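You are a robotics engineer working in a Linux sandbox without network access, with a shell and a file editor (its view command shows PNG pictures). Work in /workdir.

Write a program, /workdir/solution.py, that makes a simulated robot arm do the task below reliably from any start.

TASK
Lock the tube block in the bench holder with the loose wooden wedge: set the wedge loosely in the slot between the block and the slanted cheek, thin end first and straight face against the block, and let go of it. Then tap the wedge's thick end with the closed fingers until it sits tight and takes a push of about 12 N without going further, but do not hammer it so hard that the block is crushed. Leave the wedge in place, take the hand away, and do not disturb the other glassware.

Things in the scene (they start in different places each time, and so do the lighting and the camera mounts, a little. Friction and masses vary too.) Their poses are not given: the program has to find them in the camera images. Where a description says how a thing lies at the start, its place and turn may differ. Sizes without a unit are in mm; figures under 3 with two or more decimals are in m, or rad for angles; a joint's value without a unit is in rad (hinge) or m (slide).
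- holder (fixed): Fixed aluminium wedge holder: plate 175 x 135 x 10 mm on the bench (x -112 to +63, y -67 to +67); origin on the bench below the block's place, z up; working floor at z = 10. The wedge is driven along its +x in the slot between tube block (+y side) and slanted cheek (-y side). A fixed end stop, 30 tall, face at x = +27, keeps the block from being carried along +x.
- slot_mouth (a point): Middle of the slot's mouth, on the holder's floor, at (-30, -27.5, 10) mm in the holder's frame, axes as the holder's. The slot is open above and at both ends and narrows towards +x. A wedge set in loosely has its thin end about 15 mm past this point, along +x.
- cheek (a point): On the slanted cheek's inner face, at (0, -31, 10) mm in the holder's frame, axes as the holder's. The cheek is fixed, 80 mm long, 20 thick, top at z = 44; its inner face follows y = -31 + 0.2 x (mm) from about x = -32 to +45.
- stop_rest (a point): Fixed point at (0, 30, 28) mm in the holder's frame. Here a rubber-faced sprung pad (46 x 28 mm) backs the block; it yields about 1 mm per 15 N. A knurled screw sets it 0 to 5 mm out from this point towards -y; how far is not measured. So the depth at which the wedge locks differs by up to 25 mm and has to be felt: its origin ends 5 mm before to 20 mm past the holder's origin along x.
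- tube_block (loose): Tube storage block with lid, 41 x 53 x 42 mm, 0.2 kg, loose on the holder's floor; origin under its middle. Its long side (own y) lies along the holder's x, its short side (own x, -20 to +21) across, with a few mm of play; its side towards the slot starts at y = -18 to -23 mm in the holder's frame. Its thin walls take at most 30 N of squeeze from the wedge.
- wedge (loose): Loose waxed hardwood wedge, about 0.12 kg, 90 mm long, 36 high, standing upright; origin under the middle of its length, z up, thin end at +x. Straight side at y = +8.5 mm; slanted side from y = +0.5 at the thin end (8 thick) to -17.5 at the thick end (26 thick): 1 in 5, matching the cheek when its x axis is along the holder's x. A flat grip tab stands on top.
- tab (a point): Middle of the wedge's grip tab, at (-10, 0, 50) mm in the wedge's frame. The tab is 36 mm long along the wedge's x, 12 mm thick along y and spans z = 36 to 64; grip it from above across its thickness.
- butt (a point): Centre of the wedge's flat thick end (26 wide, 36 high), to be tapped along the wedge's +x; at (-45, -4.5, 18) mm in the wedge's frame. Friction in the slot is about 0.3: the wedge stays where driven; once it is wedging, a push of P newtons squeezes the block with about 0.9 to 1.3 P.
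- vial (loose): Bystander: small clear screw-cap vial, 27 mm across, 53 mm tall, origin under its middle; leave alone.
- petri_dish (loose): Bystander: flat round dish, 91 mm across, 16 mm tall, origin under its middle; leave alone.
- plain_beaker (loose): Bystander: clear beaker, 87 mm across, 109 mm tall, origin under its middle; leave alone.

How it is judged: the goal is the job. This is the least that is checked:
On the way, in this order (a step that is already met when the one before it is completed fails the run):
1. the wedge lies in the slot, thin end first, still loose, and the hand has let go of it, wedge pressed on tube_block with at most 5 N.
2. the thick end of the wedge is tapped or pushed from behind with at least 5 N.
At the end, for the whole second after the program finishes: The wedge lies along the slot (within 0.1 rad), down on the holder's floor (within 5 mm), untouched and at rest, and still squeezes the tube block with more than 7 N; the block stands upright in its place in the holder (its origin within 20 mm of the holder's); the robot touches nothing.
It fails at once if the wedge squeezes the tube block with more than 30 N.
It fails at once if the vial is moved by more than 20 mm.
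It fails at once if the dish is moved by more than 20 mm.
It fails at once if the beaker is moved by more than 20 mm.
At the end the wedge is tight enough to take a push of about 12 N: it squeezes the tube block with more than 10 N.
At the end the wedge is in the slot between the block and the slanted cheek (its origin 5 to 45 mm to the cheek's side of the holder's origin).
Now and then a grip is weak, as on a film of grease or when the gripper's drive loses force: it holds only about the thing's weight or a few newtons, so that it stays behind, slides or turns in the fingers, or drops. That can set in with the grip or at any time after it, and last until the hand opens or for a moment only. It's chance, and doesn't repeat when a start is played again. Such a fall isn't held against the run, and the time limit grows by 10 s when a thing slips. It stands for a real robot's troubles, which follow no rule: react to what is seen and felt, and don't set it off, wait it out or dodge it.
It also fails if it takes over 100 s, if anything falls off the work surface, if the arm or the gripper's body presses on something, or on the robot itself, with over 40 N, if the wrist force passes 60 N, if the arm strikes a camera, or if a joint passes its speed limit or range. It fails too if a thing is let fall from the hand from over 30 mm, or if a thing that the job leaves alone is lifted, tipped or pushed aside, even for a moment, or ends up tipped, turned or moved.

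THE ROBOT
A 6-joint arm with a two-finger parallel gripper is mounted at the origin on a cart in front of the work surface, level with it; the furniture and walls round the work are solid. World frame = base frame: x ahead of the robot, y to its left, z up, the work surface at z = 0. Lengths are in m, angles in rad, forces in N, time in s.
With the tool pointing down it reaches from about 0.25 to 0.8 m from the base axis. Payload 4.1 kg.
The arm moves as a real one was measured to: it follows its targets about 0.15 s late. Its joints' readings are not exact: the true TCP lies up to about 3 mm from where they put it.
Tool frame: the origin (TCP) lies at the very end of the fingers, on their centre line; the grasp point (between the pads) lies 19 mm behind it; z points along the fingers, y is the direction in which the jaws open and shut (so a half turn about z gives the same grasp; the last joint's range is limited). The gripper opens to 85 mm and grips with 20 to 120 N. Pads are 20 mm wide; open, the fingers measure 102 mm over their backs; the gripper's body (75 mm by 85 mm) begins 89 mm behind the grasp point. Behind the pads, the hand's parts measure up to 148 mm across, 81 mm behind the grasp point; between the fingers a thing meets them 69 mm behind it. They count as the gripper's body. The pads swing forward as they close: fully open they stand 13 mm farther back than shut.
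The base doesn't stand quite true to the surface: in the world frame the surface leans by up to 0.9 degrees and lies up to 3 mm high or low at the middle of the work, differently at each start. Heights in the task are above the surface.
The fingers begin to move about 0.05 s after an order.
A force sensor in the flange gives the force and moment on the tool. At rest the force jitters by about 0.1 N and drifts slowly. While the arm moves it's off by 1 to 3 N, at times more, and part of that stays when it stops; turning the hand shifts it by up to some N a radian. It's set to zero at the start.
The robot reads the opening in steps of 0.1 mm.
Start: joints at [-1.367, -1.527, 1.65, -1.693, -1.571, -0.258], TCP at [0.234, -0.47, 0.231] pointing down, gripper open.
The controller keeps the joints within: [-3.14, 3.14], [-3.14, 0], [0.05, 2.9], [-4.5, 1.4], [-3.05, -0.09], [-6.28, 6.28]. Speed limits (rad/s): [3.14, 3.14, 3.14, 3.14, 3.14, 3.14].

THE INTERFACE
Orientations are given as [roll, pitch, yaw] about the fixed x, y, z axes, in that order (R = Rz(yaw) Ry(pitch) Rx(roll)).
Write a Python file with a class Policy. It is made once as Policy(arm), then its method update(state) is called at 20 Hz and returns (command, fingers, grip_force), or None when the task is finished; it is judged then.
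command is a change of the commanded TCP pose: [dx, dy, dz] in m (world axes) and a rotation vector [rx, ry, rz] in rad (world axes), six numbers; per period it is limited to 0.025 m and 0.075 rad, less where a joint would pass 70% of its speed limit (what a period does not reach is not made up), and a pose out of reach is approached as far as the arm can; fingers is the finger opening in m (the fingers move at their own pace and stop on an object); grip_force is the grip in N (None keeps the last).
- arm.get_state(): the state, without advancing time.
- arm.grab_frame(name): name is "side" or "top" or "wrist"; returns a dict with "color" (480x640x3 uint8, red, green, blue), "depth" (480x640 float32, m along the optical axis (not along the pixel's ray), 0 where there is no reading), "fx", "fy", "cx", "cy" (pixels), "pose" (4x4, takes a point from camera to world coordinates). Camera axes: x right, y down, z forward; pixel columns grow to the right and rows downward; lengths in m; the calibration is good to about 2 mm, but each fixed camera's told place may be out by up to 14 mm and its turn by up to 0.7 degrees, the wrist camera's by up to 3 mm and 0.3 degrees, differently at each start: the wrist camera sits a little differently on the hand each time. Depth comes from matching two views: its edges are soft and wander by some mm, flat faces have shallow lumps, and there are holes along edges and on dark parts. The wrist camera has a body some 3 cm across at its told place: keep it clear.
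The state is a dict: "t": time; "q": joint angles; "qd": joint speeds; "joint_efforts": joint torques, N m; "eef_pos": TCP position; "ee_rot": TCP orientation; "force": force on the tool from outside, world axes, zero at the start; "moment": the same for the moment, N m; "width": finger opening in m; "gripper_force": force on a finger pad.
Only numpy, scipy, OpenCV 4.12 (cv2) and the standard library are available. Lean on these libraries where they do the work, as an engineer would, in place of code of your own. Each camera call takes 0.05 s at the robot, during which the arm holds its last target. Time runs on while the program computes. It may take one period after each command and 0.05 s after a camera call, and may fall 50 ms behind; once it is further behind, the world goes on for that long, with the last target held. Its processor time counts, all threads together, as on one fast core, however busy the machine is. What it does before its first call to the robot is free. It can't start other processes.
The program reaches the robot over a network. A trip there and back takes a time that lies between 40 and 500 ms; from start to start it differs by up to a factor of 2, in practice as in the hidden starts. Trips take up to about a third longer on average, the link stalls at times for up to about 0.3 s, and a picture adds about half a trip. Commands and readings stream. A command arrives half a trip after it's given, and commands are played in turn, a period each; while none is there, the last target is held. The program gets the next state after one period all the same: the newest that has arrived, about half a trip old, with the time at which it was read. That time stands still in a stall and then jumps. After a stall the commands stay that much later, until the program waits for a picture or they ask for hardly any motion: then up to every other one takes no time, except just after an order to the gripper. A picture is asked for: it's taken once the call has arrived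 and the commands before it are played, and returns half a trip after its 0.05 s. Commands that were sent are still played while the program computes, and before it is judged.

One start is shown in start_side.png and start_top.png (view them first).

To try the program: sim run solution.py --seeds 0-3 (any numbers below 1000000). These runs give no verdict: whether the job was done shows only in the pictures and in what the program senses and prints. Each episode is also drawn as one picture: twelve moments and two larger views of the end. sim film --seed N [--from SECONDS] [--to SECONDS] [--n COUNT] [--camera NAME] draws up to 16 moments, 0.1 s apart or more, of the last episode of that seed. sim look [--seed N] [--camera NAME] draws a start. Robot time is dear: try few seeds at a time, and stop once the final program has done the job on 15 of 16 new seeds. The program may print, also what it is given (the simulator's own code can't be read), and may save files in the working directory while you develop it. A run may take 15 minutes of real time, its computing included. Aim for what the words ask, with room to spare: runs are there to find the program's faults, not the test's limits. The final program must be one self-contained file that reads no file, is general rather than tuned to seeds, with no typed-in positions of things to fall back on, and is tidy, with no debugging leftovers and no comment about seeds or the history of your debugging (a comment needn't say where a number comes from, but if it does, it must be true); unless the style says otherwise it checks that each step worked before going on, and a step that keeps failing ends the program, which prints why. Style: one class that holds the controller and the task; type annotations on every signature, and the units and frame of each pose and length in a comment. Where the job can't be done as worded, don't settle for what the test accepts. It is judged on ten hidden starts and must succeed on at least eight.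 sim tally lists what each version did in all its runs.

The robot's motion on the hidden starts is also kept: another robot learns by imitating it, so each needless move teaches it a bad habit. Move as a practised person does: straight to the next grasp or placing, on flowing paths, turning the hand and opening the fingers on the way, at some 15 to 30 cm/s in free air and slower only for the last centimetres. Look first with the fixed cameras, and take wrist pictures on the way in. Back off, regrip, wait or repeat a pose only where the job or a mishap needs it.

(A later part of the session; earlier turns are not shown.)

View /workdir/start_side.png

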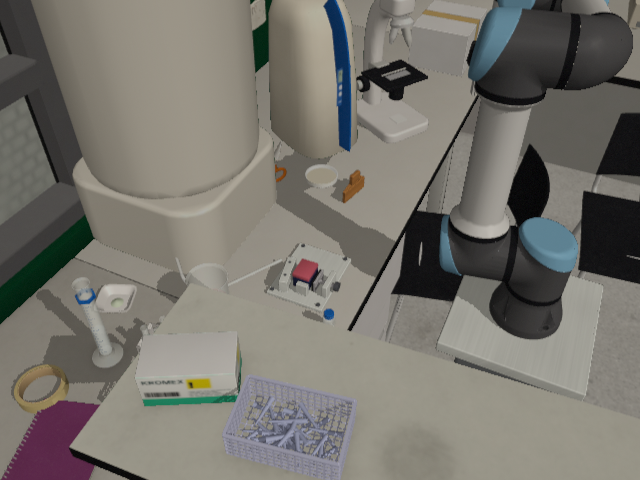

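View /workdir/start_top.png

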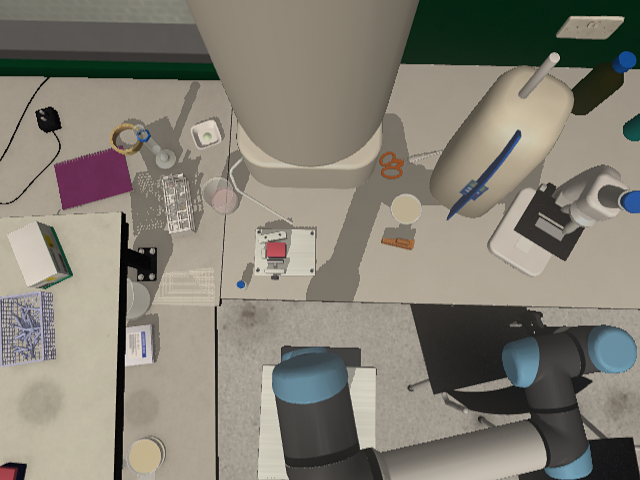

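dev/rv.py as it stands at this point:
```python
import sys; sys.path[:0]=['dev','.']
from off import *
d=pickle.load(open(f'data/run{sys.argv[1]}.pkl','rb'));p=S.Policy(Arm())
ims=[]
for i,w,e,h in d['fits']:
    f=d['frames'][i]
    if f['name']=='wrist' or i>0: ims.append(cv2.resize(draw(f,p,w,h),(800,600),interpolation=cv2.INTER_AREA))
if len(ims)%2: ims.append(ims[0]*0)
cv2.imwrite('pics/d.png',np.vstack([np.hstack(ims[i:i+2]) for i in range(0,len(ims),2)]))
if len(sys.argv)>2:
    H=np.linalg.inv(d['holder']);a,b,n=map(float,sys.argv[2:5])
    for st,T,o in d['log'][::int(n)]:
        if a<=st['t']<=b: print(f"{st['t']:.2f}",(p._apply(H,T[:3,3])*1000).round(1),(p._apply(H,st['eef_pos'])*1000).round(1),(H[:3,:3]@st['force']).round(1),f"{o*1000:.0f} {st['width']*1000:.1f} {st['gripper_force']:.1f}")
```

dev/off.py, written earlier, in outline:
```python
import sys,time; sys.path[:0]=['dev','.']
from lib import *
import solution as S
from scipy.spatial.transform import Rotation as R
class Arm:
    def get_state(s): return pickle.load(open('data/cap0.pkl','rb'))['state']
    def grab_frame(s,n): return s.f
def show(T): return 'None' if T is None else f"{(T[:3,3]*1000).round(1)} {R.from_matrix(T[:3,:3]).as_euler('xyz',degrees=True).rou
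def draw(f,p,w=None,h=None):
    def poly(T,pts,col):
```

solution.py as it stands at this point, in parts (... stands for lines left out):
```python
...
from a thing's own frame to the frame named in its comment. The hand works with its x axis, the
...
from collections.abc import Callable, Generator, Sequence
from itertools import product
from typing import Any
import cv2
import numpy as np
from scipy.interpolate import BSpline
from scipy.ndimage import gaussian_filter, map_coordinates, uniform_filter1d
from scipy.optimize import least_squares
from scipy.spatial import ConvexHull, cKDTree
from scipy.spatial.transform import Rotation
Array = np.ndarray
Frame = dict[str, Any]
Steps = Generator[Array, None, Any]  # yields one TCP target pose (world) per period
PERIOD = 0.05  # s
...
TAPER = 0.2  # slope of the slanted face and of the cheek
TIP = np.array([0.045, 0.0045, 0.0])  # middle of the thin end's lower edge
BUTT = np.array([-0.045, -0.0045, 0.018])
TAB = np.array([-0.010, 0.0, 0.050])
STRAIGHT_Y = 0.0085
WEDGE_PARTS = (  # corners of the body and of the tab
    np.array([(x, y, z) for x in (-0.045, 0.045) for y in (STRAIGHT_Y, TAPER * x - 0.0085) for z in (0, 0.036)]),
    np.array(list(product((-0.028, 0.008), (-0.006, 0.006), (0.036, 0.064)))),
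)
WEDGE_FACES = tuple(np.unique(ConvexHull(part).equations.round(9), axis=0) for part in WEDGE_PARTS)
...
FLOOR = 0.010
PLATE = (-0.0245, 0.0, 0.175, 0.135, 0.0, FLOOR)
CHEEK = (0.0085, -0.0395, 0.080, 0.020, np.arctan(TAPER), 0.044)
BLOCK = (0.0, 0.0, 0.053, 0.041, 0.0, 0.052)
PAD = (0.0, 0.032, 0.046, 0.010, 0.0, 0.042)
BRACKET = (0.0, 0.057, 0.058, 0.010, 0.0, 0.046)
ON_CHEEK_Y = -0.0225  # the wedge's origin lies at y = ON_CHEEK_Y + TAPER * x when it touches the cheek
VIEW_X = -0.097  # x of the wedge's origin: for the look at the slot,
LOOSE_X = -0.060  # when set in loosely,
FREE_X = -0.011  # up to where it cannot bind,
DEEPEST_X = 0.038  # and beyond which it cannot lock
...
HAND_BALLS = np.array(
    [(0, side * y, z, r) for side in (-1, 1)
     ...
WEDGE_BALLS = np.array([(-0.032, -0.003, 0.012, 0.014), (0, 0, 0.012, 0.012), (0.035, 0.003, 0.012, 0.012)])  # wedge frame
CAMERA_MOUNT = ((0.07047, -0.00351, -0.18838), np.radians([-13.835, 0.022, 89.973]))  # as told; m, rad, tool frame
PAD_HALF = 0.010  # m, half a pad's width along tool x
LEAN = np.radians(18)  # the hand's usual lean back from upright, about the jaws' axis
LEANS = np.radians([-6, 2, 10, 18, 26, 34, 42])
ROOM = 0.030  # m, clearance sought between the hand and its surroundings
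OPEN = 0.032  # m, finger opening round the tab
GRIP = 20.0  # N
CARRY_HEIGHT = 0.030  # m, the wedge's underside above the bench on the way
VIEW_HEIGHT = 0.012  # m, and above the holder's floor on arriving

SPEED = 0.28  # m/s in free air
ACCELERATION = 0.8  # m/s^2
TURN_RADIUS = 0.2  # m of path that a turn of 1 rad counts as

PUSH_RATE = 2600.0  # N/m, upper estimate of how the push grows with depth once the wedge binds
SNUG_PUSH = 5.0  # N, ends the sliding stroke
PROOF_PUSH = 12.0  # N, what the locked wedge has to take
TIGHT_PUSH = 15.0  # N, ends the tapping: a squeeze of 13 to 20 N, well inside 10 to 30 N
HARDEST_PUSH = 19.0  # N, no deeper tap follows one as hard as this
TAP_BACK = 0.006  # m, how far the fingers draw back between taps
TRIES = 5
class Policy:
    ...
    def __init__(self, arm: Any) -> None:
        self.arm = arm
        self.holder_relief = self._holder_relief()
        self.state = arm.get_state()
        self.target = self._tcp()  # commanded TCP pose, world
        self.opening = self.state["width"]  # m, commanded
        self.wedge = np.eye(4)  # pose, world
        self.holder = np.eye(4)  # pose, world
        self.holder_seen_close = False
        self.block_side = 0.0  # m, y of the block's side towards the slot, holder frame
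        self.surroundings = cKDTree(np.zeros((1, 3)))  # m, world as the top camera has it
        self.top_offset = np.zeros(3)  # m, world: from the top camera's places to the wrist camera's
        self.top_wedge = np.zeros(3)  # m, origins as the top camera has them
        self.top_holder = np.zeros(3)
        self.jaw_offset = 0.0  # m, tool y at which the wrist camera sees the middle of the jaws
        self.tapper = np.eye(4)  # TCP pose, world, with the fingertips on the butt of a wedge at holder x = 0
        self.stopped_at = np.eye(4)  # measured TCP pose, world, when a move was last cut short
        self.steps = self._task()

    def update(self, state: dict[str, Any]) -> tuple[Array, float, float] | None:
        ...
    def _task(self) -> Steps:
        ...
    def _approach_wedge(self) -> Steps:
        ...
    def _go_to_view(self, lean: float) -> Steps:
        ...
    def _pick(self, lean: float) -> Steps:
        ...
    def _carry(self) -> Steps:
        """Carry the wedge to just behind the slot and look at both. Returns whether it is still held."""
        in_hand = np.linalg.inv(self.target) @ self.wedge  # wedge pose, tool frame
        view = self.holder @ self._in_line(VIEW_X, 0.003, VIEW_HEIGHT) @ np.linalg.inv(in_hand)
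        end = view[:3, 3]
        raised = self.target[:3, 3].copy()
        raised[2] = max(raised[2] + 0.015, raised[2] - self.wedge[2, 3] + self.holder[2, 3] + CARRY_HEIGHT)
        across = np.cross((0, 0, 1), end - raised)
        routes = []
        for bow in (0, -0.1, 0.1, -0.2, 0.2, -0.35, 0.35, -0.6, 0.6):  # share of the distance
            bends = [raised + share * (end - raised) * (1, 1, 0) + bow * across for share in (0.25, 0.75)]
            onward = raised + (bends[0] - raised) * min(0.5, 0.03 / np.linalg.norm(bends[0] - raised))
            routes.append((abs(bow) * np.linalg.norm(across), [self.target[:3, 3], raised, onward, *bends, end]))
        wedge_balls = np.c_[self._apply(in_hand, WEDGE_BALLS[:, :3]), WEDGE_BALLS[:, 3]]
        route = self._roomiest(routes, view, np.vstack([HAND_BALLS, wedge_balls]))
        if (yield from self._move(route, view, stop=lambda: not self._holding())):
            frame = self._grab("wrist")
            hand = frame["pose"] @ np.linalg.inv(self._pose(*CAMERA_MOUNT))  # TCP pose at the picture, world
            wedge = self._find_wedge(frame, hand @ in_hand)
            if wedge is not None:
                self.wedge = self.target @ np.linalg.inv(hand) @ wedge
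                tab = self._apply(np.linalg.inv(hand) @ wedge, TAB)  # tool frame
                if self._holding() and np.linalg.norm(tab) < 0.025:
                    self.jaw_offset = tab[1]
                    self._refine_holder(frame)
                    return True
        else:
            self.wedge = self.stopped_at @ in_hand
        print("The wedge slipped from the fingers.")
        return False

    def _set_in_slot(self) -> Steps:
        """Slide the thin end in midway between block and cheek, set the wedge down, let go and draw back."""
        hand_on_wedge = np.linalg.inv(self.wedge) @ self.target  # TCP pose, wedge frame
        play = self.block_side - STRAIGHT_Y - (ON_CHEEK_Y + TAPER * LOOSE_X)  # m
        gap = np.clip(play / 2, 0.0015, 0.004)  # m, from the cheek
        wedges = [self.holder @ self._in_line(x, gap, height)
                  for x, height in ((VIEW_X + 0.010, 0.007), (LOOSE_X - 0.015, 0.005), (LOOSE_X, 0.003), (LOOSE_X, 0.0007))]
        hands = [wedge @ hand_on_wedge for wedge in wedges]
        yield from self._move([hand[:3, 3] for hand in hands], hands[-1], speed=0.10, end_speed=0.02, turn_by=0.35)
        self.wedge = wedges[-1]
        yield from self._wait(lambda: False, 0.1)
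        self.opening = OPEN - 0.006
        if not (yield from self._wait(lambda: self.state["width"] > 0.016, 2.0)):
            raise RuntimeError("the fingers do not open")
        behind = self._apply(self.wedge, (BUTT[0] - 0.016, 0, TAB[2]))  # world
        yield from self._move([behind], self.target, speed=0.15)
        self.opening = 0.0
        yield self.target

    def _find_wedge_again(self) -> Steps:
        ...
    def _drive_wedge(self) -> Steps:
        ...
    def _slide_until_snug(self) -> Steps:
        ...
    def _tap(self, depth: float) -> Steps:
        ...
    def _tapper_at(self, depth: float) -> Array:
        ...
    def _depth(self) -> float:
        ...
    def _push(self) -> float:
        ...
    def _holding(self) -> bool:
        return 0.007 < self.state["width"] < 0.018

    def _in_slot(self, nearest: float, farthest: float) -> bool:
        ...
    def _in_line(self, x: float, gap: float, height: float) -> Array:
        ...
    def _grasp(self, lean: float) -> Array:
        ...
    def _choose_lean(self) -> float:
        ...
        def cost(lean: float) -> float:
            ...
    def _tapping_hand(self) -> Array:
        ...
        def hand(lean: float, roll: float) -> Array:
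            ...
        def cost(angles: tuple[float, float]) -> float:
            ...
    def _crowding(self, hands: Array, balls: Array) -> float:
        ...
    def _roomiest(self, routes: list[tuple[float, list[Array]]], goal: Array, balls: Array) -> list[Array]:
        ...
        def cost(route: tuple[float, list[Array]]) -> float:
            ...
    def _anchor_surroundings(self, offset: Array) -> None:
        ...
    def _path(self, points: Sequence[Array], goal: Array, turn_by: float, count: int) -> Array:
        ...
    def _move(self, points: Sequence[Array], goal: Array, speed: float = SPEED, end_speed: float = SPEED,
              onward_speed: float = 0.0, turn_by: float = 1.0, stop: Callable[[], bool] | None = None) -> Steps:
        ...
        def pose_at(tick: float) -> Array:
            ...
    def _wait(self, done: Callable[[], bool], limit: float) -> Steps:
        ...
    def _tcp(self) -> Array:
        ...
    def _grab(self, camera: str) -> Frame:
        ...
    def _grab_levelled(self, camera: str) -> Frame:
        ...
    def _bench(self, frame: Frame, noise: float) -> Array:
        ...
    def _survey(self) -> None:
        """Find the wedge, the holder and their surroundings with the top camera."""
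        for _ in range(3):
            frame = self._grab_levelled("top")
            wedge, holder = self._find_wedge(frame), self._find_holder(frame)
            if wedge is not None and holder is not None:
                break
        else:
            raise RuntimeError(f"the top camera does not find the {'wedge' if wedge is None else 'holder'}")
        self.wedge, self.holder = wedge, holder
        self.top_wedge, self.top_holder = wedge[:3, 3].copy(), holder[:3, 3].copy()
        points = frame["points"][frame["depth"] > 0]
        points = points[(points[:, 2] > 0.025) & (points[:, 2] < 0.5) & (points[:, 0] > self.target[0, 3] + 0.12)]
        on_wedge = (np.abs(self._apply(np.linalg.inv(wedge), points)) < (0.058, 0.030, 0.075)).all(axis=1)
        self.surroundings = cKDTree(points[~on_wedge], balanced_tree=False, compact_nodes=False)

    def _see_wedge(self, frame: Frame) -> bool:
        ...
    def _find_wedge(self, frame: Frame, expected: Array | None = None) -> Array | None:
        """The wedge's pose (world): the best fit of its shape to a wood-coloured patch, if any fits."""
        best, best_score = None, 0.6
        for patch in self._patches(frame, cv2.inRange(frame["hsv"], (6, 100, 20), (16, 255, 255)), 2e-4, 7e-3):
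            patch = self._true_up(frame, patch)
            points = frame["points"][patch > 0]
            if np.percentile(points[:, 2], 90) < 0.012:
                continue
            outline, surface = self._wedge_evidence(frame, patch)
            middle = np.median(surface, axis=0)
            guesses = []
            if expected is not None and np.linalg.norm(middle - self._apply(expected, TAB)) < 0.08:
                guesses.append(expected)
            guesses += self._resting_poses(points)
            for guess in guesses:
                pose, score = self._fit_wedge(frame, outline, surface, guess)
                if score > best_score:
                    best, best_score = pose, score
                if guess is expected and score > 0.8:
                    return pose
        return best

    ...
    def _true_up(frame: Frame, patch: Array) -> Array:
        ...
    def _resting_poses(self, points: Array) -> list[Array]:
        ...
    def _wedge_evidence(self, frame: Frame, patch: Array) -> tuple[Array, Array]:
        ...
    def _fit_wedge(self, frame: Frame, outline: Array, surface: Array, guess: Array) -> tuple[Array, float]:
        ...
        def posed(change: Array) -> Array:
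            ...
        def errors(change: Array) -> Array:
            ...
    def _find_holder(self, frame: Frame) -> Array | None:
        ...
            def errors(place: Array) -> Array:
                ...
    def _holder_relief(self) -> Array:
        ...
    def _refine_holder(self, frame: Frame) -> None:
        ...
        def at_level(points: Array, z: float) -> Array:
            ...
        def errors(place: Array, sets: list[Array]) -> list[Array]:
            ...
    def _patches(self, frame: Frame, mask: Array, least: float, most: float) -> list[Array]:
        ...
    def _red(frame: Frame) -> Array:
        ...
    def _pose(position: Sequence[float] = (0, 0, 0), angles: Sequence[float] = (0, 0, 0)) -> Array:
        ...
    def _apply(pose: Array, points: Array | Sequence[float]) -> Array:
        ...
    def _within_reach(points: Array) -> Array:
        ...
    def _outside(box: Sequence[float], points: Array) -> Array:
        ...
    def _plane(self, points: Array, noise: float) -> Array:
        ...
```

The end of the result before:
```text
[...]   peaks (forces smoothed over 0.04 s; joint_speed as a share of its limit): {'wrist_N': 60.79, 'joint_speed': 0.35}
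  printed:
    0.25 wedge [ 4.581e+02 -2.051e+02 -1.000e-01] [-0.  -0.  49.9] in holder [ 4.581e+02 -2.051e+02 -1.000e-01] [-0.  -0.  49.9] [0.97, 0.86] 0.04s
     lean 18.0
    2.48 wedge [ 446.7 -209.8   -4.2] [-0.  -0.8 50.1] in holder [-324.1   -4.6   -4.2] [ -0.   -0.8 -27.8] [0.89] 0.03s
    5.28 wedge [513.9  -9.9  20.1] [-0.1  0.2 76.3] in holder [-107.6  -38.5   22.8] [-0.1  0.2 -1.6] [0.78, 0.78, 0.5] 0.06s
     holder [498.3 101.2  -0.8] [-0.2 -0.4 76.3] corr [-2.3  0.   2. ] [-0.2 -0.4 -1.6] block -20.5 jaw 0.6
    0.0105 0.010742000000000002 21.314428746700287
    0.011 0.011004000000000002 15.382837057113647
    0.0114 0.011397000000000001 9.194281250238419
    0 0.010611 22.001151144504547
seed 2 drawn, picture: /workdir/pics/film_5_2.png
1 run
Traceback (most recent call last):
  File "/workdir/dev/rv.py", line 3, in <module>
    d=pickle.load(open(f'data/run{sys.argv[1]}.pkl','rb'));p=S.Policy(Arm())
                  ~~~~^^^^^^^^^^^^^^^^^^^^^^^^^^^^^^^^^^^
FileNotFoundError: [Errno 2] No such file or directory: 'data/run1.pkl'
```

```bash
cd /workdir; cat > dev/ed.py <<'E'
s=open('/workdir/solution.py').read()
def rep(a,b):
    global s
    assert s.count(a)==1,(a,s.count(a)); s=s.replace(a,b)
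def between(a,b,new):
    global s
    i=s.index(a);j=s.index(b,i);s=s[:i]+new+s[j:]
def save(): open('/workdir/solution.py','w').write(s)
E
python3 - <<'E'
exec(open('dev/ed.py').read())
rep("GRIP = 20.0  # N\n","GRIP = 20.0  # N\nEASY_GRIP = 8.0  # N, lets the wedge slide in the fingers rather than jam against the holder\nPAD_RATE = 15000.0  # N per m of opening with the pads on the tab\n")
rep('''        if (yield from self._move(route, view, stop=lambda: not self._holding())):
''','''        easy = self.state["width"] + (self.state["gripper_force"] - EASY_GRIP) / PAD_RATE  # m, opening

        def lost() -> bool:
            """Ease the grip on nearing the holder, and tell whether the wedge is gone."""
            if np.linalg.norm(self.target[:3, 3] - end) < 0.12:
                self.opening = easy
            return not self._holding()

        if (yield from self._move(route, view, stop=lost)):
''')
rep("(LOOSE_X, 0.0007))","(LOOSE_X, 0.0003))")
rep("score > 0.8:","score > 0.72:")
between('''        points = frame["points"][frame["depth"] > 0]
''','''        self.surroundings = cKDTree''','''        raised = (cv2.medianBlur(np.ascontiguousarray(frame["points"][..., 2]), 5) > 0.011) & (frame["depth"] > 0)
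        points = frame["points"][raised]
        points = points[(points[:, 2] < 0.5) & (points[:, 0] > self.target[0, 3] + 0.12)]  # clear of the parked arm
        on_wedge = (np.abs(self._apply(np.linalg.inv(wedge), points)) < (0.060, 0.035, 0.075)).all(axis=1)
        on_floor = (self._outside(PLATE, self._apply(np.linalg.inv(holder), points)[:, :2]) < 0.01) & (points[:, 2] < 0.025)
''')
rep("points[~on_wedge]","points[~on_wedge & ~on_floor]")
rep('''        return 0.007 < self.state["width"] < 0.018''','''        return 0.007 < self.state["width"] < 0.018 and self.state["gripper_force"] > 0.2''')
save()
E
cat > dev/f_sag.py <<'E'
Rec=Policy
class Policy(Rec):
    def _set_in_slot(s):
        s.wedge[2,3]+=.010
        yield from super()._set_in_slot()
E
python3 dev/mk.py dev/f_sag.py; sim run dev/run.py --seeds 2; python3 dev/rv.py 1 4.5 20 2
```

```text
seed 2: stopped at 6.29 s: the force at the wrist passed 60 N (6.29 s, 0.07 s of it while the program computed)
  peaks (forces smoothed over 0.04 s; joint_speed as a share of its limit): {'wrist_N': 60.93, 'joint_speed': 0.35}
  printed:
    0.25 wedge [ 458.1 -205.1   -0.1] [-0.  -0.  49.9] in holder [ 458.1 -205.1   -0.1] [-0.  -0.  49.9] [0.97, 0.86] 0.04s
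     lean 18.0
    2.48 wedge [ 446.7 -209.8   -4.2] [-0.  -0.8 50.1] in holder [-324.1   -4.6   -4.2] [ -0.   -0.8 -27.8] [0.89] 0.03s
    5.28 wedge [514.   -9.7  20.1] [-0.   0.2 76.5] in holder [-107.5  -38.6   22.8] [-0.   0.2 -1.4] [0.78] 0.02s
     holder [498.3 101.2  -0.8] [-0.2 -0.4 76.3] corr [-2.3  0.   2. ] [-0.2 -0.4 -1.6] block -20.4 jaw 0.7
seed 2 drawn, picture: /workdir/pics/film_6_2.png
1 run
Traceback (most recent call last):
  File "/workdir/dev/rv.py", line 3, in <module>
    d=pickle.load(open(f'data/run{sys.argv[1]}.pkl','rb'));p=S.Policy(Arm())
                  ~~~~^^^^^^^^^^^^^^^^^^^^^^^^^^^^^^^^^^^
FileNotFoundError: [Errno 2] No such file or directory: 'data/run1.pkl'
```

```bash
cd /workdir; cat > dev/f_sag.py <<'E'
Rec=Policy
class Policy(Rec):
    def _grasp(s,lean): return s._pose((0,0,.009))@super()._grasp(lean)
    def _set_in_slot(s):
        s.wedge[2,3]+=.009
        for p in super()._set_in_slot():
            yield p
            print(s.state['t'],s.state['force'].round(1),s.state['gripper_force'],s.state['eef_pos'][2].round(4))
E
python3 dev/mk.py dev/f_sag.py; sim run dev/run.py --seeds 2
```

```text
seed 2: ran (23.12 s, 0.13 s of it while the program computed)
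  peaks (forces smoothed over 0.04 s; joint_speed as a share of its limit): {'wrist_N': 22.75, 'joint_speed': 0.36}
  printed:
    0.25 wedge [ 458.1 -205.1   -0.1] [-0.  -0.  49.9] in holder [ 458.1 -205.1   -0.1] [-0.  -0.  49.9] [0.97, 0.86] 0.04s
     lean 18.0
    2.47 wedge [ 446.8 -209.8   -4.1] [-0.  -0.7 50. ] in holder [-324.1   -4.6   -4.1] [ -0.   -0.7 -27.9] [0.86] 0.03s
    The wedge slipped from the fingers.
     lean 18.0
    6.02 wedge [ 447.  -210.4   -4. ] [-0.  -0.6 51.1] in holder [-317.7  -15.    -1.2] [ -0.   -0.6 -26.8] [0.88] 0.02s
     lean 18.0
    The wedge slipped from the fingers.
     lean 18.0
    9.57 wedge [ 447.7 -210.5   -4. ] [-0.  -0.6 52. ] in holder [-317.7  -15.7   -1.2] [ -0.   -0.6 -25.9] [0.88] 0.02s
     lean 18.0
    12.43 wedge [514.   -9.1  19.8] [-0.   0.1 76.5] in holder [-106.9  -38.4   22.5] [-0.   0.1 -1.5] [0.8] 0.02s
     holder [498.2 101.3  -0.6] [-0.2 -0.5 76.3] corr [-2.2  0.1  2.1] [-0.2 -0.5 -1.6] block -20.7 jaw 0.5
    12.4667 [-2.3  1.2 -1.1] 8.128601163625717 0.0719
    12.525 [-2.   1.2 -1.1] 8.129501044750214 0.0718
    12.575 [-2.1  1.4 -1.2] 8.129859566688538 0.0718
    12.625 [-2.3  1.3 -1.1] 8.129961490631104 0.0717
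    12.6667 [-2.6  1.1 -1.2] 8.130344599485397 0.0717
    12.7167 [-2.1  1.1 -0.6] 8.131619989871979 0.0716
    12.775 [-1.7  1.7 -0.5] 8.138455152511597 0.0706
    12.825 [-2.   1.5  0.2] 8.141959458589554 0.0689
    12.875 [-2.3  1.9 -0.4] 8.139567822217941 0.0663
    12.9167 [-2.9  1.2 -1. ] 8.137495815753937 0.064
    12.975 [-7.6 -1.4 15.1] 9.737147390842438 0.0613
    13.0167 [-3.1 -4.4 20.2] 9.955167174339294 0.0608
    13.075 [-2.4 -4.5 20.7] 10.138298571109772 0.0601
    13.125 [-2.5 -3.8 21. ] 10.29932901263237 0.0595
    13.175 [-2.6 -4.3 21. ] 10.454392433166504 0.059
    13.225 [-2.6 -4.2 21. ] 10.584384351968765 0.0585
    13.275 [-2.4 -3.5 21.8] 10.739309191703796 0.058
    13.325 [-2.4 -4.2 21.8] 10.899480879306793 0.0574
    13.375 [-2.2 -4.6 21.9] 11.089153736829758 0.0566
    13.425 [-2.7 -5.  22.4] 11.254397928714752 0.056
    13.475 [-2.5 -4.8 22.5] 11.37137621641159 0.0556
    13.525 [-2.2  2.   0.1] 0.0 0.0545
    13.575 [-2.2  1.6  0.2] 0.0 0.0539
    13.6167 [-1.8  1.6  0.7] 0.0 0.0537
    13.6667 [-1.7  1.6  0.6] 0.0 0.0536
    13.7167 [-1.6  1.5  0.6] 0.0 0.0536
    13.775 [-1.5  2.   0.6] 0.0 0.0536
    13.8167 [-1.6  1.8  0.7] 0.0 0.0536
    13.875 [-1.9  2.5  0.2] 0.0 0.0537
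    13.925 [-1.5  3.2  0.5] 0.0 0.0539
    13.975 [-1.9  3.1  0.4] 0.0 0.0542
    14.025 [-2.3  2.5  0.3] 0.0 0.0547
    14.075 [-1.5  2.4  0.7] 0.0 0.0553
    14.125 [-1.6  2.4  0.2] 0.0 0.056
    14.47 wedge [516.8  32.9   8.5] [-0.3 -0.8 76.4] in holder [-62.  -34.2   9.5] [-0.1 -0.4  0.1] [0.85] 0.02s
     taphand [-54.5 -26.5  26.9] [180. -18.   0.]
    tap 0.0155 0.0134 13.2
    tap 0.0165 0.0144 15.6
    proof 0.0165 0.0143 14.9
    21.68 wedge [520.6 106.6   9.1] [-0.3 -0.9 76.2] in holder [ 10.5 -20.5   9.6] [-0.1 -0.5 -0.1] [0.86] 0.02s
    Locked: the wedge took 14.9 N without going further.
    saved 1 t 21.3167
seed 2 drawn, picture: /workdir/pics/film_7_2.png
1 run
```

```bash
cd /workdir; python3 dev/rv.py 1 3.4 5.0 1; echo; python3 dev/rv.py 1 7 8.3 1; echo; python3 dev/rv.py 1 14.4 22 2
```

```text
3.42 [-320.7  -20.6   51.6] [-322.   -19.9   55.8] [1.6 1.8 0.1] 0 32.0 0.0
3.48 [-320.7  -20.6   51.6] [-321.3  -20.2   53.7] [1.4 2.2 0.5] 0 24.8 0.0
3.52 [-320.7  -20.6   51.6] [-321.   -20.4   52.7] [1.3 1.7 0.5] 0 17.3 0.0
3.57 [-320.7  -20.6   51.6] [-320.8  -20.4   52.2] [ 0.5  5.4 10.1] 0 11.1 9.8
3.62 [-320.6  -20.6   52.7] [-320.9  -20.7   52.2] [ 0.6  5.8 12.8] 0 10.3 23.1
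3.67 [-320.6  -20.6   55.5] [-320.9  -20.8   52.2] [ 0.9  6.5 14.4] 0 10.3 23.2
3.73 [-320.3  -20.7   60.3] [-320.9  -20.8   52.2] [ 0.9  7.3 15.2] 0 10.3 23.3
3.77 [-319.4  -20.8   67. ] [-320.8  -20.8   52. ] [0.9 2.3 3.5] 0 10.3 22.3
3.83 [-317.1  -21.    74.8] [-320.8  -20.7   51.8] [1.3 1.8 1.3] 0 11.8 2.7
3.88 [-313.4  -21.4   80.2] [-320.7  -20.6   51.7] [1.3 1.7 1.2] 0 11.8 2.7
3.92 [-308.6  -21.9   82.6] [-320.6  -20.6   51.9] [1.6 1.7 0.7] 0 11.8 3.2
3.97 [-301.8  -22.5   82.8] [-320.6  -20.5   52.7] [ 1.3  1.8 -0.3] 0 11.7 3.7
4.03 [-293.1  -23.4   82.7] [-320.4  -20.5   55.1] [ 1.1  1.5 -1.5] 0 11.7 3.7
4.07 [-282.5  -24.4   82.6] [-320.1  -20.5   58.1] [ 1.2  0.9 -1.5] 0 11.7 3.7
4.12 [-270.   -25.6   82.5] [-319.2  -20.6   64.1] [ 0.4  2.6 -0.4] 0 11.5 3.7
4.17 [-259.   -26.7   82.4] [-317.9  -20.9   69. ] [0.9 3.8 0.4] 0 8.6 0.0
4.22 [-250.8  -27.5   82.3] [-314.7  -21.5   75.1] [1.  2.  0.9] 0 0.3 0.0
4.28 [-245.3  -28.    82.3] [-310.5  -22.    78.6] [0.7 1.8 1.3] 0 0.0 0.0
4.33 [-242.6  -28.3   82.3] [-304.7  -22.6   80.6] [0.2 1.4 0.4] 0 0.0 0.0
4.38 [-242.6  -28.3   82.3] [-297.2  -23.3   81.6] [-0.1  3.1  0.6] 32 0.0 0.0
4.42 [-242.6  -28.3   82.3] [-287.8  -24.2   82.1] [0.3 3.3 0.3] 32 0.0 0.0
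4.47 [-242.6  -28.3   82.3] [-277.5  -25.2   82.3] [1.9 3.2 1.2] 32 0.0 0.0
4.52 [-242.6  -28.3   82.3] [-269.1  -26.1   82.3] [1.6 2.9 1.7] 32 0.0 0.0
4.58 [-242.6  -28.3   82.3] [-258.8  -27.    82.3] [2.8 2.  0.6] 32 0.0 0.0
4.62 [-242.6  -28.3   82.3] [-252.1  -27.5   82.4] [1.7 2.  0.7] 32 0.5 0.0
4.67 [-242.6  -28.3   82.3] [-247.7  -27.9   82.3] [1.9 2.  1. ] 32 7.2 0.0
4.72 [-242.6  -28.3   82.3] [-245.2  -28.1   82.3] [1.7 1.6 0.5] 32 14.7 0.0
4.78 [-242.6  -28.3   83.2] [-243.9  -28.2   82.3] [1.6 1.4 0. ] 32 22.1 0.0
4.83 [-242.6  -28.3   86. ] [-243.2  -28.2   82.3] [1.6 2.1 0.1] 32 29.6 0.0
4.87 [-243.1  -28.2   90.6] [-242.9  -28.3   82.3] [1.2 2.  0.3] 32 31.8 0.0
4.92 [-244.6  -27.9   96.8] [-242.8  -28.3   82.3] [1.1 1.9 0.3] 32 32.0 0.0
4.97 [-248.2  -27.1  103.8] [-242.7  -28.3   82.3] [1.1 1.9 0.4] 32 32.0 0.0

7.03 [-321.2  -21.1   51.7] [-321.9  -20.7   53.8] [1.9 1.9 0.3] 0 24.8 0.0
7.08 [-321.2  -21.1   51.7] [-321.5  -20.8   52.8] [1.6 1.9 0.3] 0 17.3 0.0
7.12 [-321.2  -21.1   52.8] [-321.3  -21.    52.3] [-0.3  6.4 16.6] 0 10.3 23.2
7.17 [-321.1  -21.1   55.6] [-321.4  -21.2   52.3] [ 1.   6.4 12.3] 0 10.3 23.1
7.22 [-320.8  -21.2   60.4] [-321.4  -21.3   52.3] [ 1.1  7.2 14. ] 0 10.3 23.3
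7.27 [-319.9  -21.3   67.2] [-321.5  -21.3   52.3] [ 1.   7.6 14.7] 0 10.3 23.4
7.32 [-317.6  -21.5   74.9] [-321.4  -21.3   52.3] [1.6 1.8 2.2] 0 10.3 22.2
7.37 [-313.9  -21.9   80.3] [-321.4  -21.3   52. ] [1.  2.3 3.1] 0 10.3 21.7
7.42 [-309.   -22.4   82.7] [-321.2  -21.1   52. ] [1.3 2.1 0. ] 0 11.8 2.6
7.47 [-302.2  -23.    82.8] [-321.1  -21.    52.8] [ 1.1  2.1 -0.2] 0 11.8 2.5
7.52 [-293.5  -23.8   82.7] [-321.   -21.    54.3] [ 1.5  1.5 -1. ] 0 11.8 2.4
7.57 [-282.8  -24.8   82.6] [-320.7  -21.    57.6] [ 1.5  2.  -0.5] 0 11.8 2.6
7.62 [-270.2  -26.    82.5] [-320.1  -21.1   62.4] [ 0.5  1.7 -0.3] 0 11.7 2.8
7.67 [-259.2  -27.1   82.4] [-318.4  -21.5   69.1] [0.5 1.5 0.5] 0 8.9 0.0
7.72 [-251.   -27.8   82.3] [-316.3  -21.8   73.6] [0.7 2.  0. ] 0 0.9 0.0
7.78 [-245.5  -28.4   82.3] [-311.8  -22.4   78.2] [1.1 2.8 0.3] 0 0.0 0.0
7.83 [-242.8  -28.6   82.3] [-306.2  -22.9   80.3] [-0.6  2.8  1.3] 0 0.0 0.0
7.87 [-242.8  -28.6   82.3] [-300.2  -23.5   81.4] [-0.2  3.3  0.7] 32 0.0 0.0
7.92 [-242.8  -28.6   82.3] [-289.8  -24.5   82. ] [0.1 2.9 1. ] 32 0.0 0.0
7.97 [-242.8  -28.6   82.3] [-281.3  -25.3   82.2] [0.4 2.  0.6] 32 0.0 0.0
8.03 [-242.8  -28.6   82.3] [-269.3  -26.5   82.4] [1.7 2.4 0.9] 32 0.0 0.0
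8.07 [-242.8  -28.6   82.3] [-260.4  -27.2   82.4] [2.2 2.8 1.5] 32 0.0 0.0
8.12 [-242.8  -28.6   82.3] [-254.3  -27.8   82.4] [2.5 1.7 1.2] 32 0.0 0.0
8.17 [-242.8  -28.6   82.3] [-249.1  -28.2   82.3] [1.5 1.6 0.3] 32 4.7 0.0
8.22 [-242.8  -28.6   82.3] [-245.8  -28.4   82.3] [1.3 2.4 0.3] 32 13.4 0.0
8.27 [-242.8  -28.6   82.3] [-244.5  -28.5   82.3] [1.5 2.7 0.2] 32 19.7 0.0

14.57 [-122.7  -34.1   52.5] [-120.8  -31.9   60.3] [1.7 2.5 0.5] 0 0.0 0.0
14.67 [-124.3  -36.4   44. ] [-120.9  -31.8   60.3] [2.3 2.2 0.6] 0 0.0 0.0
14.78 [-125.5  -38.7   35.4] [-121.1  -32.    60. ] [1.9 2.8 1. ] 0 0.0 0.0
14.88 [-125.2  -40.5   27.8] [-121.8  -32.9   57.1] [1.5 2.7 1. ] 0 0.0 0.0
14.97 [-118.8  -39.4   26.9] [-123.1  -34.7   50.6] [0.8 3.2 1.1] 0 0.0 0.0
15.07 [-110.   -37.6   26.9] [-124.3  -36.7   43.3] [1.3 3.1 1.3] 0 0.0 0.0
15.17 [-101.3  -35.9   26.9] [-125.1  -38.7   35.1] [1.2 3.  0.2] 0 0.0 0.0
15.28 [-92.5 -34.1  26.9] [-122.9  -39.6   29.2] [0.4 2.8 0.1] 0 0.0 0.0
15.38 [-83.8 -32.4  26.9] [-116.6  -38.8   27.5] [1.3 2.8 0.7] 0 0.0 0.0
15.47 [-76.6 -30.9  26.9] [-108.6  -37.3   27.1] [0.1 3.  1.5] 0 0.0 0.1
15.57 [-71.8 -30.   26.9] [-100.8  -35.8   27. ] [0.9 2.8 1.2] 0 0.0 0.2
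15.68 [-68.5 -29.3  26.9] [-91.3 -34.   26.9] [1.1 1.9 0.6] 0 0.0 0.2
15.77 [-66.3 -28.9  26.9] [-83.7 -32.4  26.9] [1.7 2.4 1.3] 0 0.0 0.2
15.87 [-64.8 -28.6  26.9] [-77.1 -31.1  26.9] [0.9 2.5 1. ] 0 0.0 0.3
15.97 [-63.3 -28.3  26.9] [-71.9 -30.   26.9] [0.3 1.9 0.6] 0 0.0 0.3
16.07 [-61.8 -28.   26.9] [-68.9 -29.4  26.9] [0.5 2.3 0.7] 0 0.0 0.4
16.18 [-61.  -27.8  26.9] [-66.4 -29.   26.9] [0.2 2.3 0.7] 0 0.0 0.4
16.27 [-59.5 -27.5  26.9] [-64.8 -28.6  26.9] [-0.   1.7  0.4] 0 0.0 0.4
16.38 [-58.  -27.2  26.9] [-63.2 -28.3  26.9] [0.1 1.9 0.2] 0 0.0 0.3
16.47 [-56.6 -26.9  26.9] [-62.2 -28.1  26.9] [-0.2  2.   0.5] 0 0.0 0.4
16.57 [-55.1 -26.6  26.9] [-60.8 -27.8  26.9] [0.1 2.  0.8] 0 0.0 0.4
16.67 [-53.8 -26.4  26.9] [-59.5 -27.6  26.9] [0.2 2.1 0.1] 0 0.0 0.3
16.77 [-52.3 -26.1  26.9] [-57.9 -27.3  26.9] [-0.2  2.3  0.3] 0 0.0 0.3
16.88 [-50.9 -25.8  26.9] [-56.5 -27.   26.9] [-0.2  2.3  0.8] 0 0.0 0.3
16.98 [-49.6 -25.5  26.9] [-55.1 -26.7  26.9] [-0.   1.9  0.4] 0 0.0 0.3
17.07 [-48.1 -25.2  26.9] [-53.8 -26.4  26.9] [0.6 2.1 0.1] 0 0.0 0.3
17.18 [-46.6 -24.9  26.9] [-52.2 -26.1  26.9] [-0.2  2.4  0.3] 0 0.0 0.3
17.27 [-45.1 -24.6  26.9] [-50.8 -25.8  26.9] [0.2 2.1 0.4] 0 0.0 0.3
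17.38 [-43.7 -24.4  26.9] [-49.4 -25.5  26.9] [0.6 2.4 0.6] 0 0.0 0.3
17.47 [-42.4 -24.1  26.9] [-48.  -25.3  26.9] [-0.   2.3 -0.3] 0 0.0 0.3
17.57 [-41.1 -23.8  26.9] [-46.5 -25.   26.9] [-0.7  1.7  0.3] 0 0.0 0.9
17.68 [-40.9 -23.8  26.9] [-45.3 -24.8  26.9] [-3.3  1.8  0.7] 0 0.0 2.1
17.77 [-41.7 -24.   26.9] [-44.2 -24.6  26.9] [-5.9  1.9  1.3] 0 0.0 3.3
17.88 [-46.  -24.8  26.9] [-43.1 -24.4  26.9] [-7.9  2.   1.9] 0 -0.0 4.4
17.97 [-46.9 -25.   26.9] [-42.5 -24.3  26.9] [-9.3  1.8  2.1] 0 -0.0 5.0
18.07 [-46.9 -25.   26.9] [-42.4 -24.3  26.9] [-8.5  1.8  2.1] 0 -0.0 4.8
18.18 [-46.9 -25.   26.9] [-43.3 -24.3  26.9] [1.2 2.  0.6] 0 0.0 0.0
18.27 [-45.7 -24.8  26.9] [-45.5 -24.7  26.9] [1.7 2.2 0.7] 0 0.0 0.0
18.38 [-40.2 -23.7  26.9] [-46.5 -25.   26.9] [1.7 2.5 0.5] 0 0.0 0.0
18.48 [-39.1 -23.4  26.9] [-46.8 -25.   26.9] [1.8 2.9 0.2] 0 0.0 0.0
18.57 [-39.9 -23.6  26.9] [-46.5 -24.9  26.9] [1.5 2.7 0.3] 0 0.0 0.0
18.68 [-44.2 -24.5  26.9] [-44.1 -24.5  26.9] [0.6 2.1 0.6] 0 0.0 0.0
18.77 [-45.1 -24.6  26.9] [-41.9 -24.1  26.9] [-10.1   1.9   2.7] 0 -0.0 5.7
18.87 [-45.1 -24.6  26.9] [-41.1 -24.   26.9] [-11.6   2.4   3.2] 0 -0.0 6.6
18.98 [-45.1 -24.6  26.9] [-41.9 -24.   26.9] [0.9 2.7 0. ] 0 -0.0 0.5
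19.07 [-44.  -24.4  26.9] [-43.7 -24.4  26.9] [ 0.9  2.8 -0.1] 0 0.0 0.0
19.18 [-39.  -23.4  26.9] [-44.7 -24.6  26.9] [1.7 3.  0.3] 0 0.0 0.0
19.27 [-38.  -23.2  26.9] [-45.  -24.6  26.9] [1.3 2.7 0.2] 0 0.0 0.0
19.38 [-38.8 -23.4  26.9] [-44.8 -24.6  26.9] [1.4 2.5 0. ] 0 0.0 0.0
19.48 [-43.1 -24.2  26.9] [-42.6 -24.2  26.9] [1.2 2.5 0.3] 0 0.0 0.0
19.57 [-44.  -24.4  26.9] [-40.9 -23.9  26.9] [-12.6   2.8   3.2] 0 -0.0 6.9
19.67 [-44.  -24.4  26.9] [-40.1 -23.8  26.9] [-14.2   2.9   3.8] 0 -0.0 7.6
19.77 [-44.  -24.4  26.9] [-40.9 -23.9  26.9] [-1.3  2.5  0.7] 0 -0.0 1.4
19.88 [-43.1 -24.2  26.9] [-42.7 -24.2  26.9] [1.4 2.8 0.3] 0 0.0 0.0
19.98 [-39.  -23.4  26.9] [-43.6 -24.4  26.9] [1.4 2.4 0.3] 0 0.0 0.0
20.07 [-38.2 -23.3  26.9] [-43.9 -24.4  26.9] [1.7 2.4 0.3] 0 0.0 0.0
20.17 [-39.  -23.4  26.9] [-43.8 -24.4  26.9] [1.1 2.6 0.1] 0 0.0 0.0
20.27 [-43.3 -24.3  26.9] [-42.2 -24.1  26.9] [ 1.4  2.6 -0.1] 0 0.0 0.0
20.37 [-44.2 -24.5  26.9] [-40.4 -23.8  26.9] [-10.2   2.4   2.4] 0 -0.0 5.6
20.47 [-44.2 -24.5  26.9] [-40.2 -23.8  26.9] [-13.2   2.8   3.1] 0 -0.0 7.2
20.57 [-44.2 -24.5  26.9] [-41.  -23.9  26.9] [ 0.   2.7 -0.3] 0 -0.0 0.6
20.68 [-45.1 -24.6  27.1] [-42.8 -24.2  26.9] [1.5 2.6 0.2] 0 0.0 0.0
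20.77 [-50.4 -25.3  32.9] [-43.8 -24.4  26.9] [1.6 2.7 0.3] 0 0.0 0.0
20.88 [-57.5 -25.8  47.2] [-44.1 -24.5  26.9] [1.5 2.5 0.3] 0 0.0 0.0
20.97 [-66.1 -26.1  69. ] [-44.3 -24.5  26.9] [1.4 2.3 0.4] 0 0.0 0.0
21.07 [-72.7 -26.2  87.8] [-46.6 -24.7  28.7] [ 2.5  2.3 -0.4] 0 0.0 0.0
21.17 [-76.4 -26.2  99.2] [-51.1 -25.1  35.1] [ 1.8  2.9 -0.5] 0 0.0 0.0
21.27 [-77.7 -26.2 103. ] [-58.6 -25.7  50.8] [ 2.9  3.3 -0.9] 0 0.0 0.0
```

```bash
cd /workdir; python3 - <<'E'
exec(open('dev/ed.py').read())
rep("CARRY_HEIGHT = 0.030","CARRY_HEIGHT = 0.027")
between("        raised = self.target[:3, 3].copy()","        across =","        raised = self.target[:3, 3] + (0, 0, CARRY_HEIGHT)\n        level = end + (0, 0, CARRY_HEIGHT - FLOOR - VIEW_HEIGHT)\n")
rep("share * (end - raised) * (1, 1, 0)","share * (level - raised)")
save()
E
python3 dev/mk.py; sim run dev/run.py --seeds 14; sim run dev/run.py --seeds 73;sim run dev/run.py --seeds 55; sim run dev/run.py --seeds 0
```

```text
seed 14: ran (18.14 s, 0.08 s of it while the program computed)
  peaks (forces smoothed over 0.04 s; joint_speed as a share of its limit): {'wrist_N': 15.33, 'joint_speed': 0.41}
  printed:
    0.22 wedge [ 563.1 -330.5   -0.1] [-0.   0.  44.6] in holder [ 563.1 -330.5   -0.1] [-0.   0.  44.6] [0.97, 0.88] 0.04s
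     lean 34.0
    2.34 wedge [ 560.8 -345.2    1.5] [-1.2 -0.2 44.6] in holder [-488.     7.3    1.5] [ -1.2  -0.2 -48.8] [0.86] 0.03s
    6.43 wedge [572.5  29.4  19.1] [-0.2 -0.5 92.3] in holder [-100.   -29.1   21.9] [-0.2 -0.5 -1. ] [0.77] 0.02s
     holder [540.2 126.1  -0.9] [-0.3  0.4 94.3] corr [-1.5 -2.4  1.9] [-0.3  0.4  1. ] block -20.1 jaw 0.7
    8.47 wedge [575.4  68.8   9.5] [-0.5 -0.2 94.8] in holder [-59.8 -30.8   9.9] [-0.1 -0.6  0.5] [0.85] 0.02s
     taphand [-54.5 -26.8  26.8] [171.6 -17.8   2.6]
    tap 0.0095 0.0074 11.3
    tap 0.0113 0.0089 13.9
    tap 0.0121 0.0096 14.4
    tap 0.0127 0.0101 16.2
    proof 0.0127 0.0100 15.0
    16.77 wedge [561.7 134.8   9.5] [-1.4 -0.7 94.2] in holder [  6.9 -22.2  10.4] [-1.1 -1.  -0.1] [0.78] 0.02s
    Locked: the wedge took 15.0 N without going further.
    saved 2 t 16.475
seed 14 drawn, picture: /workdir/pics/film_8_14.png
1 run
seed 73: stopped at 5.50 s: the arm or the gripper's body pressed on something with over 40 N (gripper body on water_tank_c1) (5.5 s, 0.08 s of it while the program computed)
  peaks (forces smoothed over 0.04 s; joint_speed as a share of its limit): {'wrist_N': 41.19, 'joint_speed': 0.24}
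  printed:
    0.30 wedge [ 483.  -140.5   -0.1] [-0.  -0.  46.7] in holder [ 483.  -140.5   -0.1] [-0.  -0.  46.7] [0.98, 0.87] 0.04s
     lean -6.0
    2.67 wedge [ 484.7 -131.7    2.4] [ 0.8 -0.  47. ] in holder [-199.1   98.9    2.4] [  0.8  -0.  -52.1] [0.88] 0.02s
seed 73 drawn, picture: /workdir/pics/film_9_73.png
1 run
seed 55: ran (18.58 s, 0.08 s of it while the program computed)
  peaks (forces smoothed over 0.04 s; joint_speed as a share of its limit): {'wrist_N': 14.61, 'joint_speed': 0.44}
  printed:
    0.24 wedge [ 342.5 -314.1   -0.1] [-0.  -0.  78.4] in holder [ 342.5 -314.1   -0.1] [-0.  -0.  78.4] [0.95, 0.84] 0.04s
     lean 26.0
    2.82 wedge [ 358.3 -316.8    5.7] [-0.7  0.9 78.5] in holder [-378.7  120.7    5.7] [-0.7  0.9 -1. ] [0.85] 0.03s
    5.95 wedge [574.7 -79.2  22.9] [-0.1 -0.6 79.1] in holder [-105.9  -32.7   22.2] [-0.1 -0.6 -0.4] [0.76] 0.03s
     holder [558.3  32.4   2.7] [ 0.2  0.5 80. ] corr [0.9 3.8 2.1] [0.2 0.5 0.5] block -20.4 jaw -0.6
    8.03 wedge [579.1 -31.   12.7] [ 0.  -0.3 80.1] in holder [-59.  -31.5   9.5] [-0.1 -0.8  0.1] [0.84] 0.02s
     taphand [-54.  -27.9  25.7] [175.6 -25.9   1.9]
    tap 0.0240 0.0220 12.0
    tap 0.0255 0.0232 14.3
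    tap 0.0262 0.0238 15.3
    proof 0.0262 0.0238 14.6
    17.19 wedge [580.7  51.4  12.1] [-0.4 -0.2 79.2] in holder [ 22.4 -18.7   9.6] [-0.6 -0.7 -0.8] [0.82] 0.02s
    Locked: the wedge took 14.6 N without going further.
    saved 3 t 16.8333
seed 55 drawn, picture: /workdir/pics/film_10_55.png
1 run
seed 0: ran (16.09 s, 0.09 s of it while the program computed)
  peaks (forces smoothed over 0.04 s; joint_speed as a share of its limit): {'wrist_N': 15.1, 'joint_speed': 0.33}
  printed:
    0.26 wedge [ 603.  -111.6   -0.1] [-0.  -0.  39.4] in holder [ 603.  -111.6   -0.1] [-0.  -0.  39.4] [0.97, 0.89] 0.04s
     lean 18.0
    2.82 wedge [ 596.4 -112.7    1. ] [ 0.  -0.2 41. ] in holder [-148.5 -124.8    1. ] [  0.   -0.2 -34.5] [0.89] 0.03s
    5.28 wedge [528.8 -49.3  25.4] [-0.  -0.1 72.2] in holder [-101.4  -49.5   23.3] [-0.  -0.1 -3.3] [0.78] 0.02s
     holder [505.1  59.7   2.7] [ 0.3 -0.3 74.9] corr [-1.8  0.7  0.6] [ 0.3 -0.3 -0.6] block -20.3 jaw 0.8
    7.38 wedge [519.4  -6.6  12. ] [ 0.2 -0.7 75.5] in holder [-60.3 -31.    9.7] [-0.  -0.4  0.6] [0.83] 0.02s
     taphand [-54.5 -26.2  26.9] [180. -18.   0.]
    tap 0.0053 0.0032 12.9
    tap 0.0064 0.0042 14.6
    tap 0.0070 0.0047 15.7
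    proof 0.0070 0.0047 14.7
    14.69 wedge [527.3  54.7  12.2] [ 0.2 -0.6 75. ] in holder [  1.  -22.6   9.6] [-0.1 -0.3  0.1] [0.85] 0.02s
    Locked: the wedge took 14.7 N without going further.
    saved 4 t 14.3333
seed 0 drawn, picture: /workdir/pics/film_11_0.png
1 run
```

View /workdir/pics/film_9_73.png

```bash
cd /workdir; cat > dev/clr.py <<'E'
import sys; sys.path[:0]=['dev','.']
from off import *
from scipy.spatial import cKDTree
for k in sys.argv[1:]:
    d=pickle.load(open(f'data/run{k}.pkl','rb'));a=Arm();p=S.Policy(a);a.f=d['frames'][0];p._survey()
    off=d['holder'][:3,3]-p.top_holder
    # clearance of the modelled hand along the measured motion: top cloud vs wrist cloud
    W=[]
    for f in d['frames']:
        if f['name']=='wrist':
            Q=cloud(f)[f['depth']>.06][::3];T=f['pose']@np.linalg.inv(p._pose(*S.CAMERA_MOUNT));L=p._apply(np.linalg.inv(T),Q)
            W.append(Q[(Q[:,2]>.085)&~((abs(L[:,0])<.04)&(abs(L[:,1])<.072))&(Q[:,0]>.55)])
    W=np.vstack(W);tw=cKDTree(W);B=S.HAND_BALLS[S.HAND_BALLS[:,2]<-.06];out=[]
    for st,T,o in d['log']:
        c=p._apply(p._pose(st['eef_pos'],st['ee_rot']),B[:,:3])
        out.append((st['t'],(p.surroundings.query(c-off)[0]-B[:,3]).min()*1e3,(tw.query(c)[0]-B[:,3]).min()*1e3))
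    out=np.array(out);print(k,' '.join(f'{int(t)}s:{out[out[:,0]//1==t,1].min():.0f}/{out[out[:,0]//1==t,2].min():.0f}' for t in np.unique(out[:,0]//1)))
    m=(abs(W[:,1]-.02)<.06);print('  tank x by height',[(z,np.percentile(W[m&(abs(W[:,2]-z)<.01),0],[2,50]).round(3)) for z in (.095,.12,.14) if (m&(abs(W[:,2]-z)<.01)).sum()>10])
E
python3 dev/clr.py 2 3 4
```

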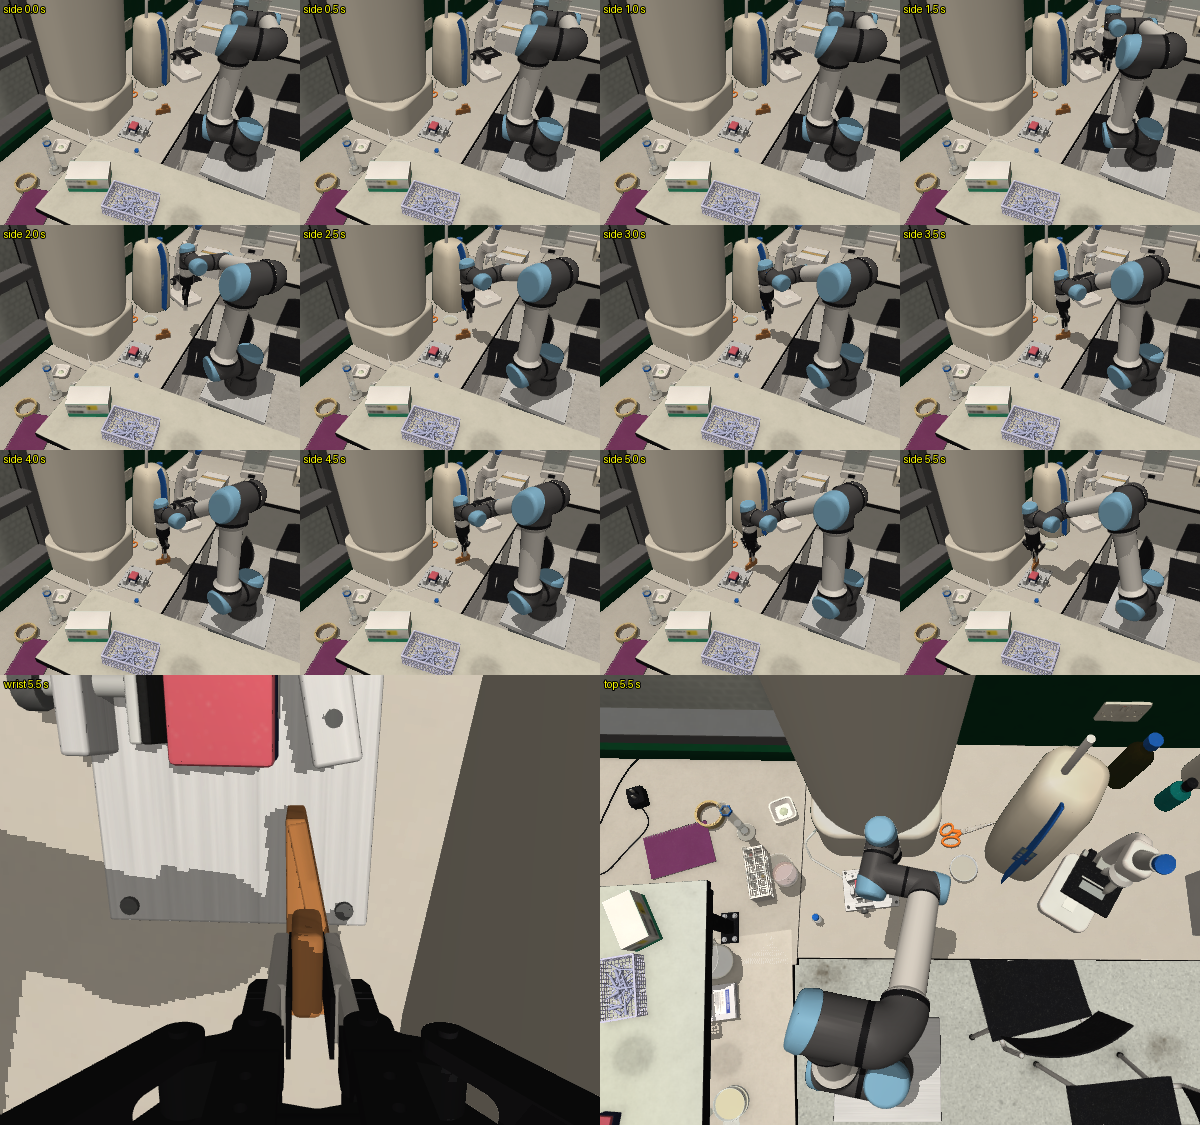

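```text
2 0s:186/278 1s:68/112 2s:39/35 3s:24/22 4s:34/26 5s:84/28 6s:7/-13 7s:10/-12 8s:9/-17 9s:10/-13 10s:25/-9 11s:35/3 12s:37/6 13s:37/8 14s:37/10 15s:37/10 16s:37/9
  tank x by height [(0.095, array([0.66 , 0.661])), (0.12, array([0.66 , 0.661])), (0.14, array([0.659, 0.661]))]
3 0s:200/456 1s:187/393 2s:145/329 3s:145/270 4s:112/169 5s:78/32 6s:24/-10 7s:24/-7 8s:43/-7 9s:32/-13 10s:31/0 11s:30/3 12s:30/9 13s:30/10 14s:29/11 15s:29/13 16s:30/12
  tank x by height [(0.095, array([0.659, 0.66 ])), (0.12, array([0.659, 0.661])), (0.14, array([0.66 , 0.661]))]
4 0s:198/362 1s:136/157 2s:104/30 3s:67/-7 4s:64/-8 5s:83/-3 6s:79/3 7s:89/-2 8s:63/-6 9s:51/20 10s:49/29 11s:48/30 12s:47/31 13s:47/31 14s:51/11
  tank x by height [(0.095, array([0.66 , 0.661]))]
```

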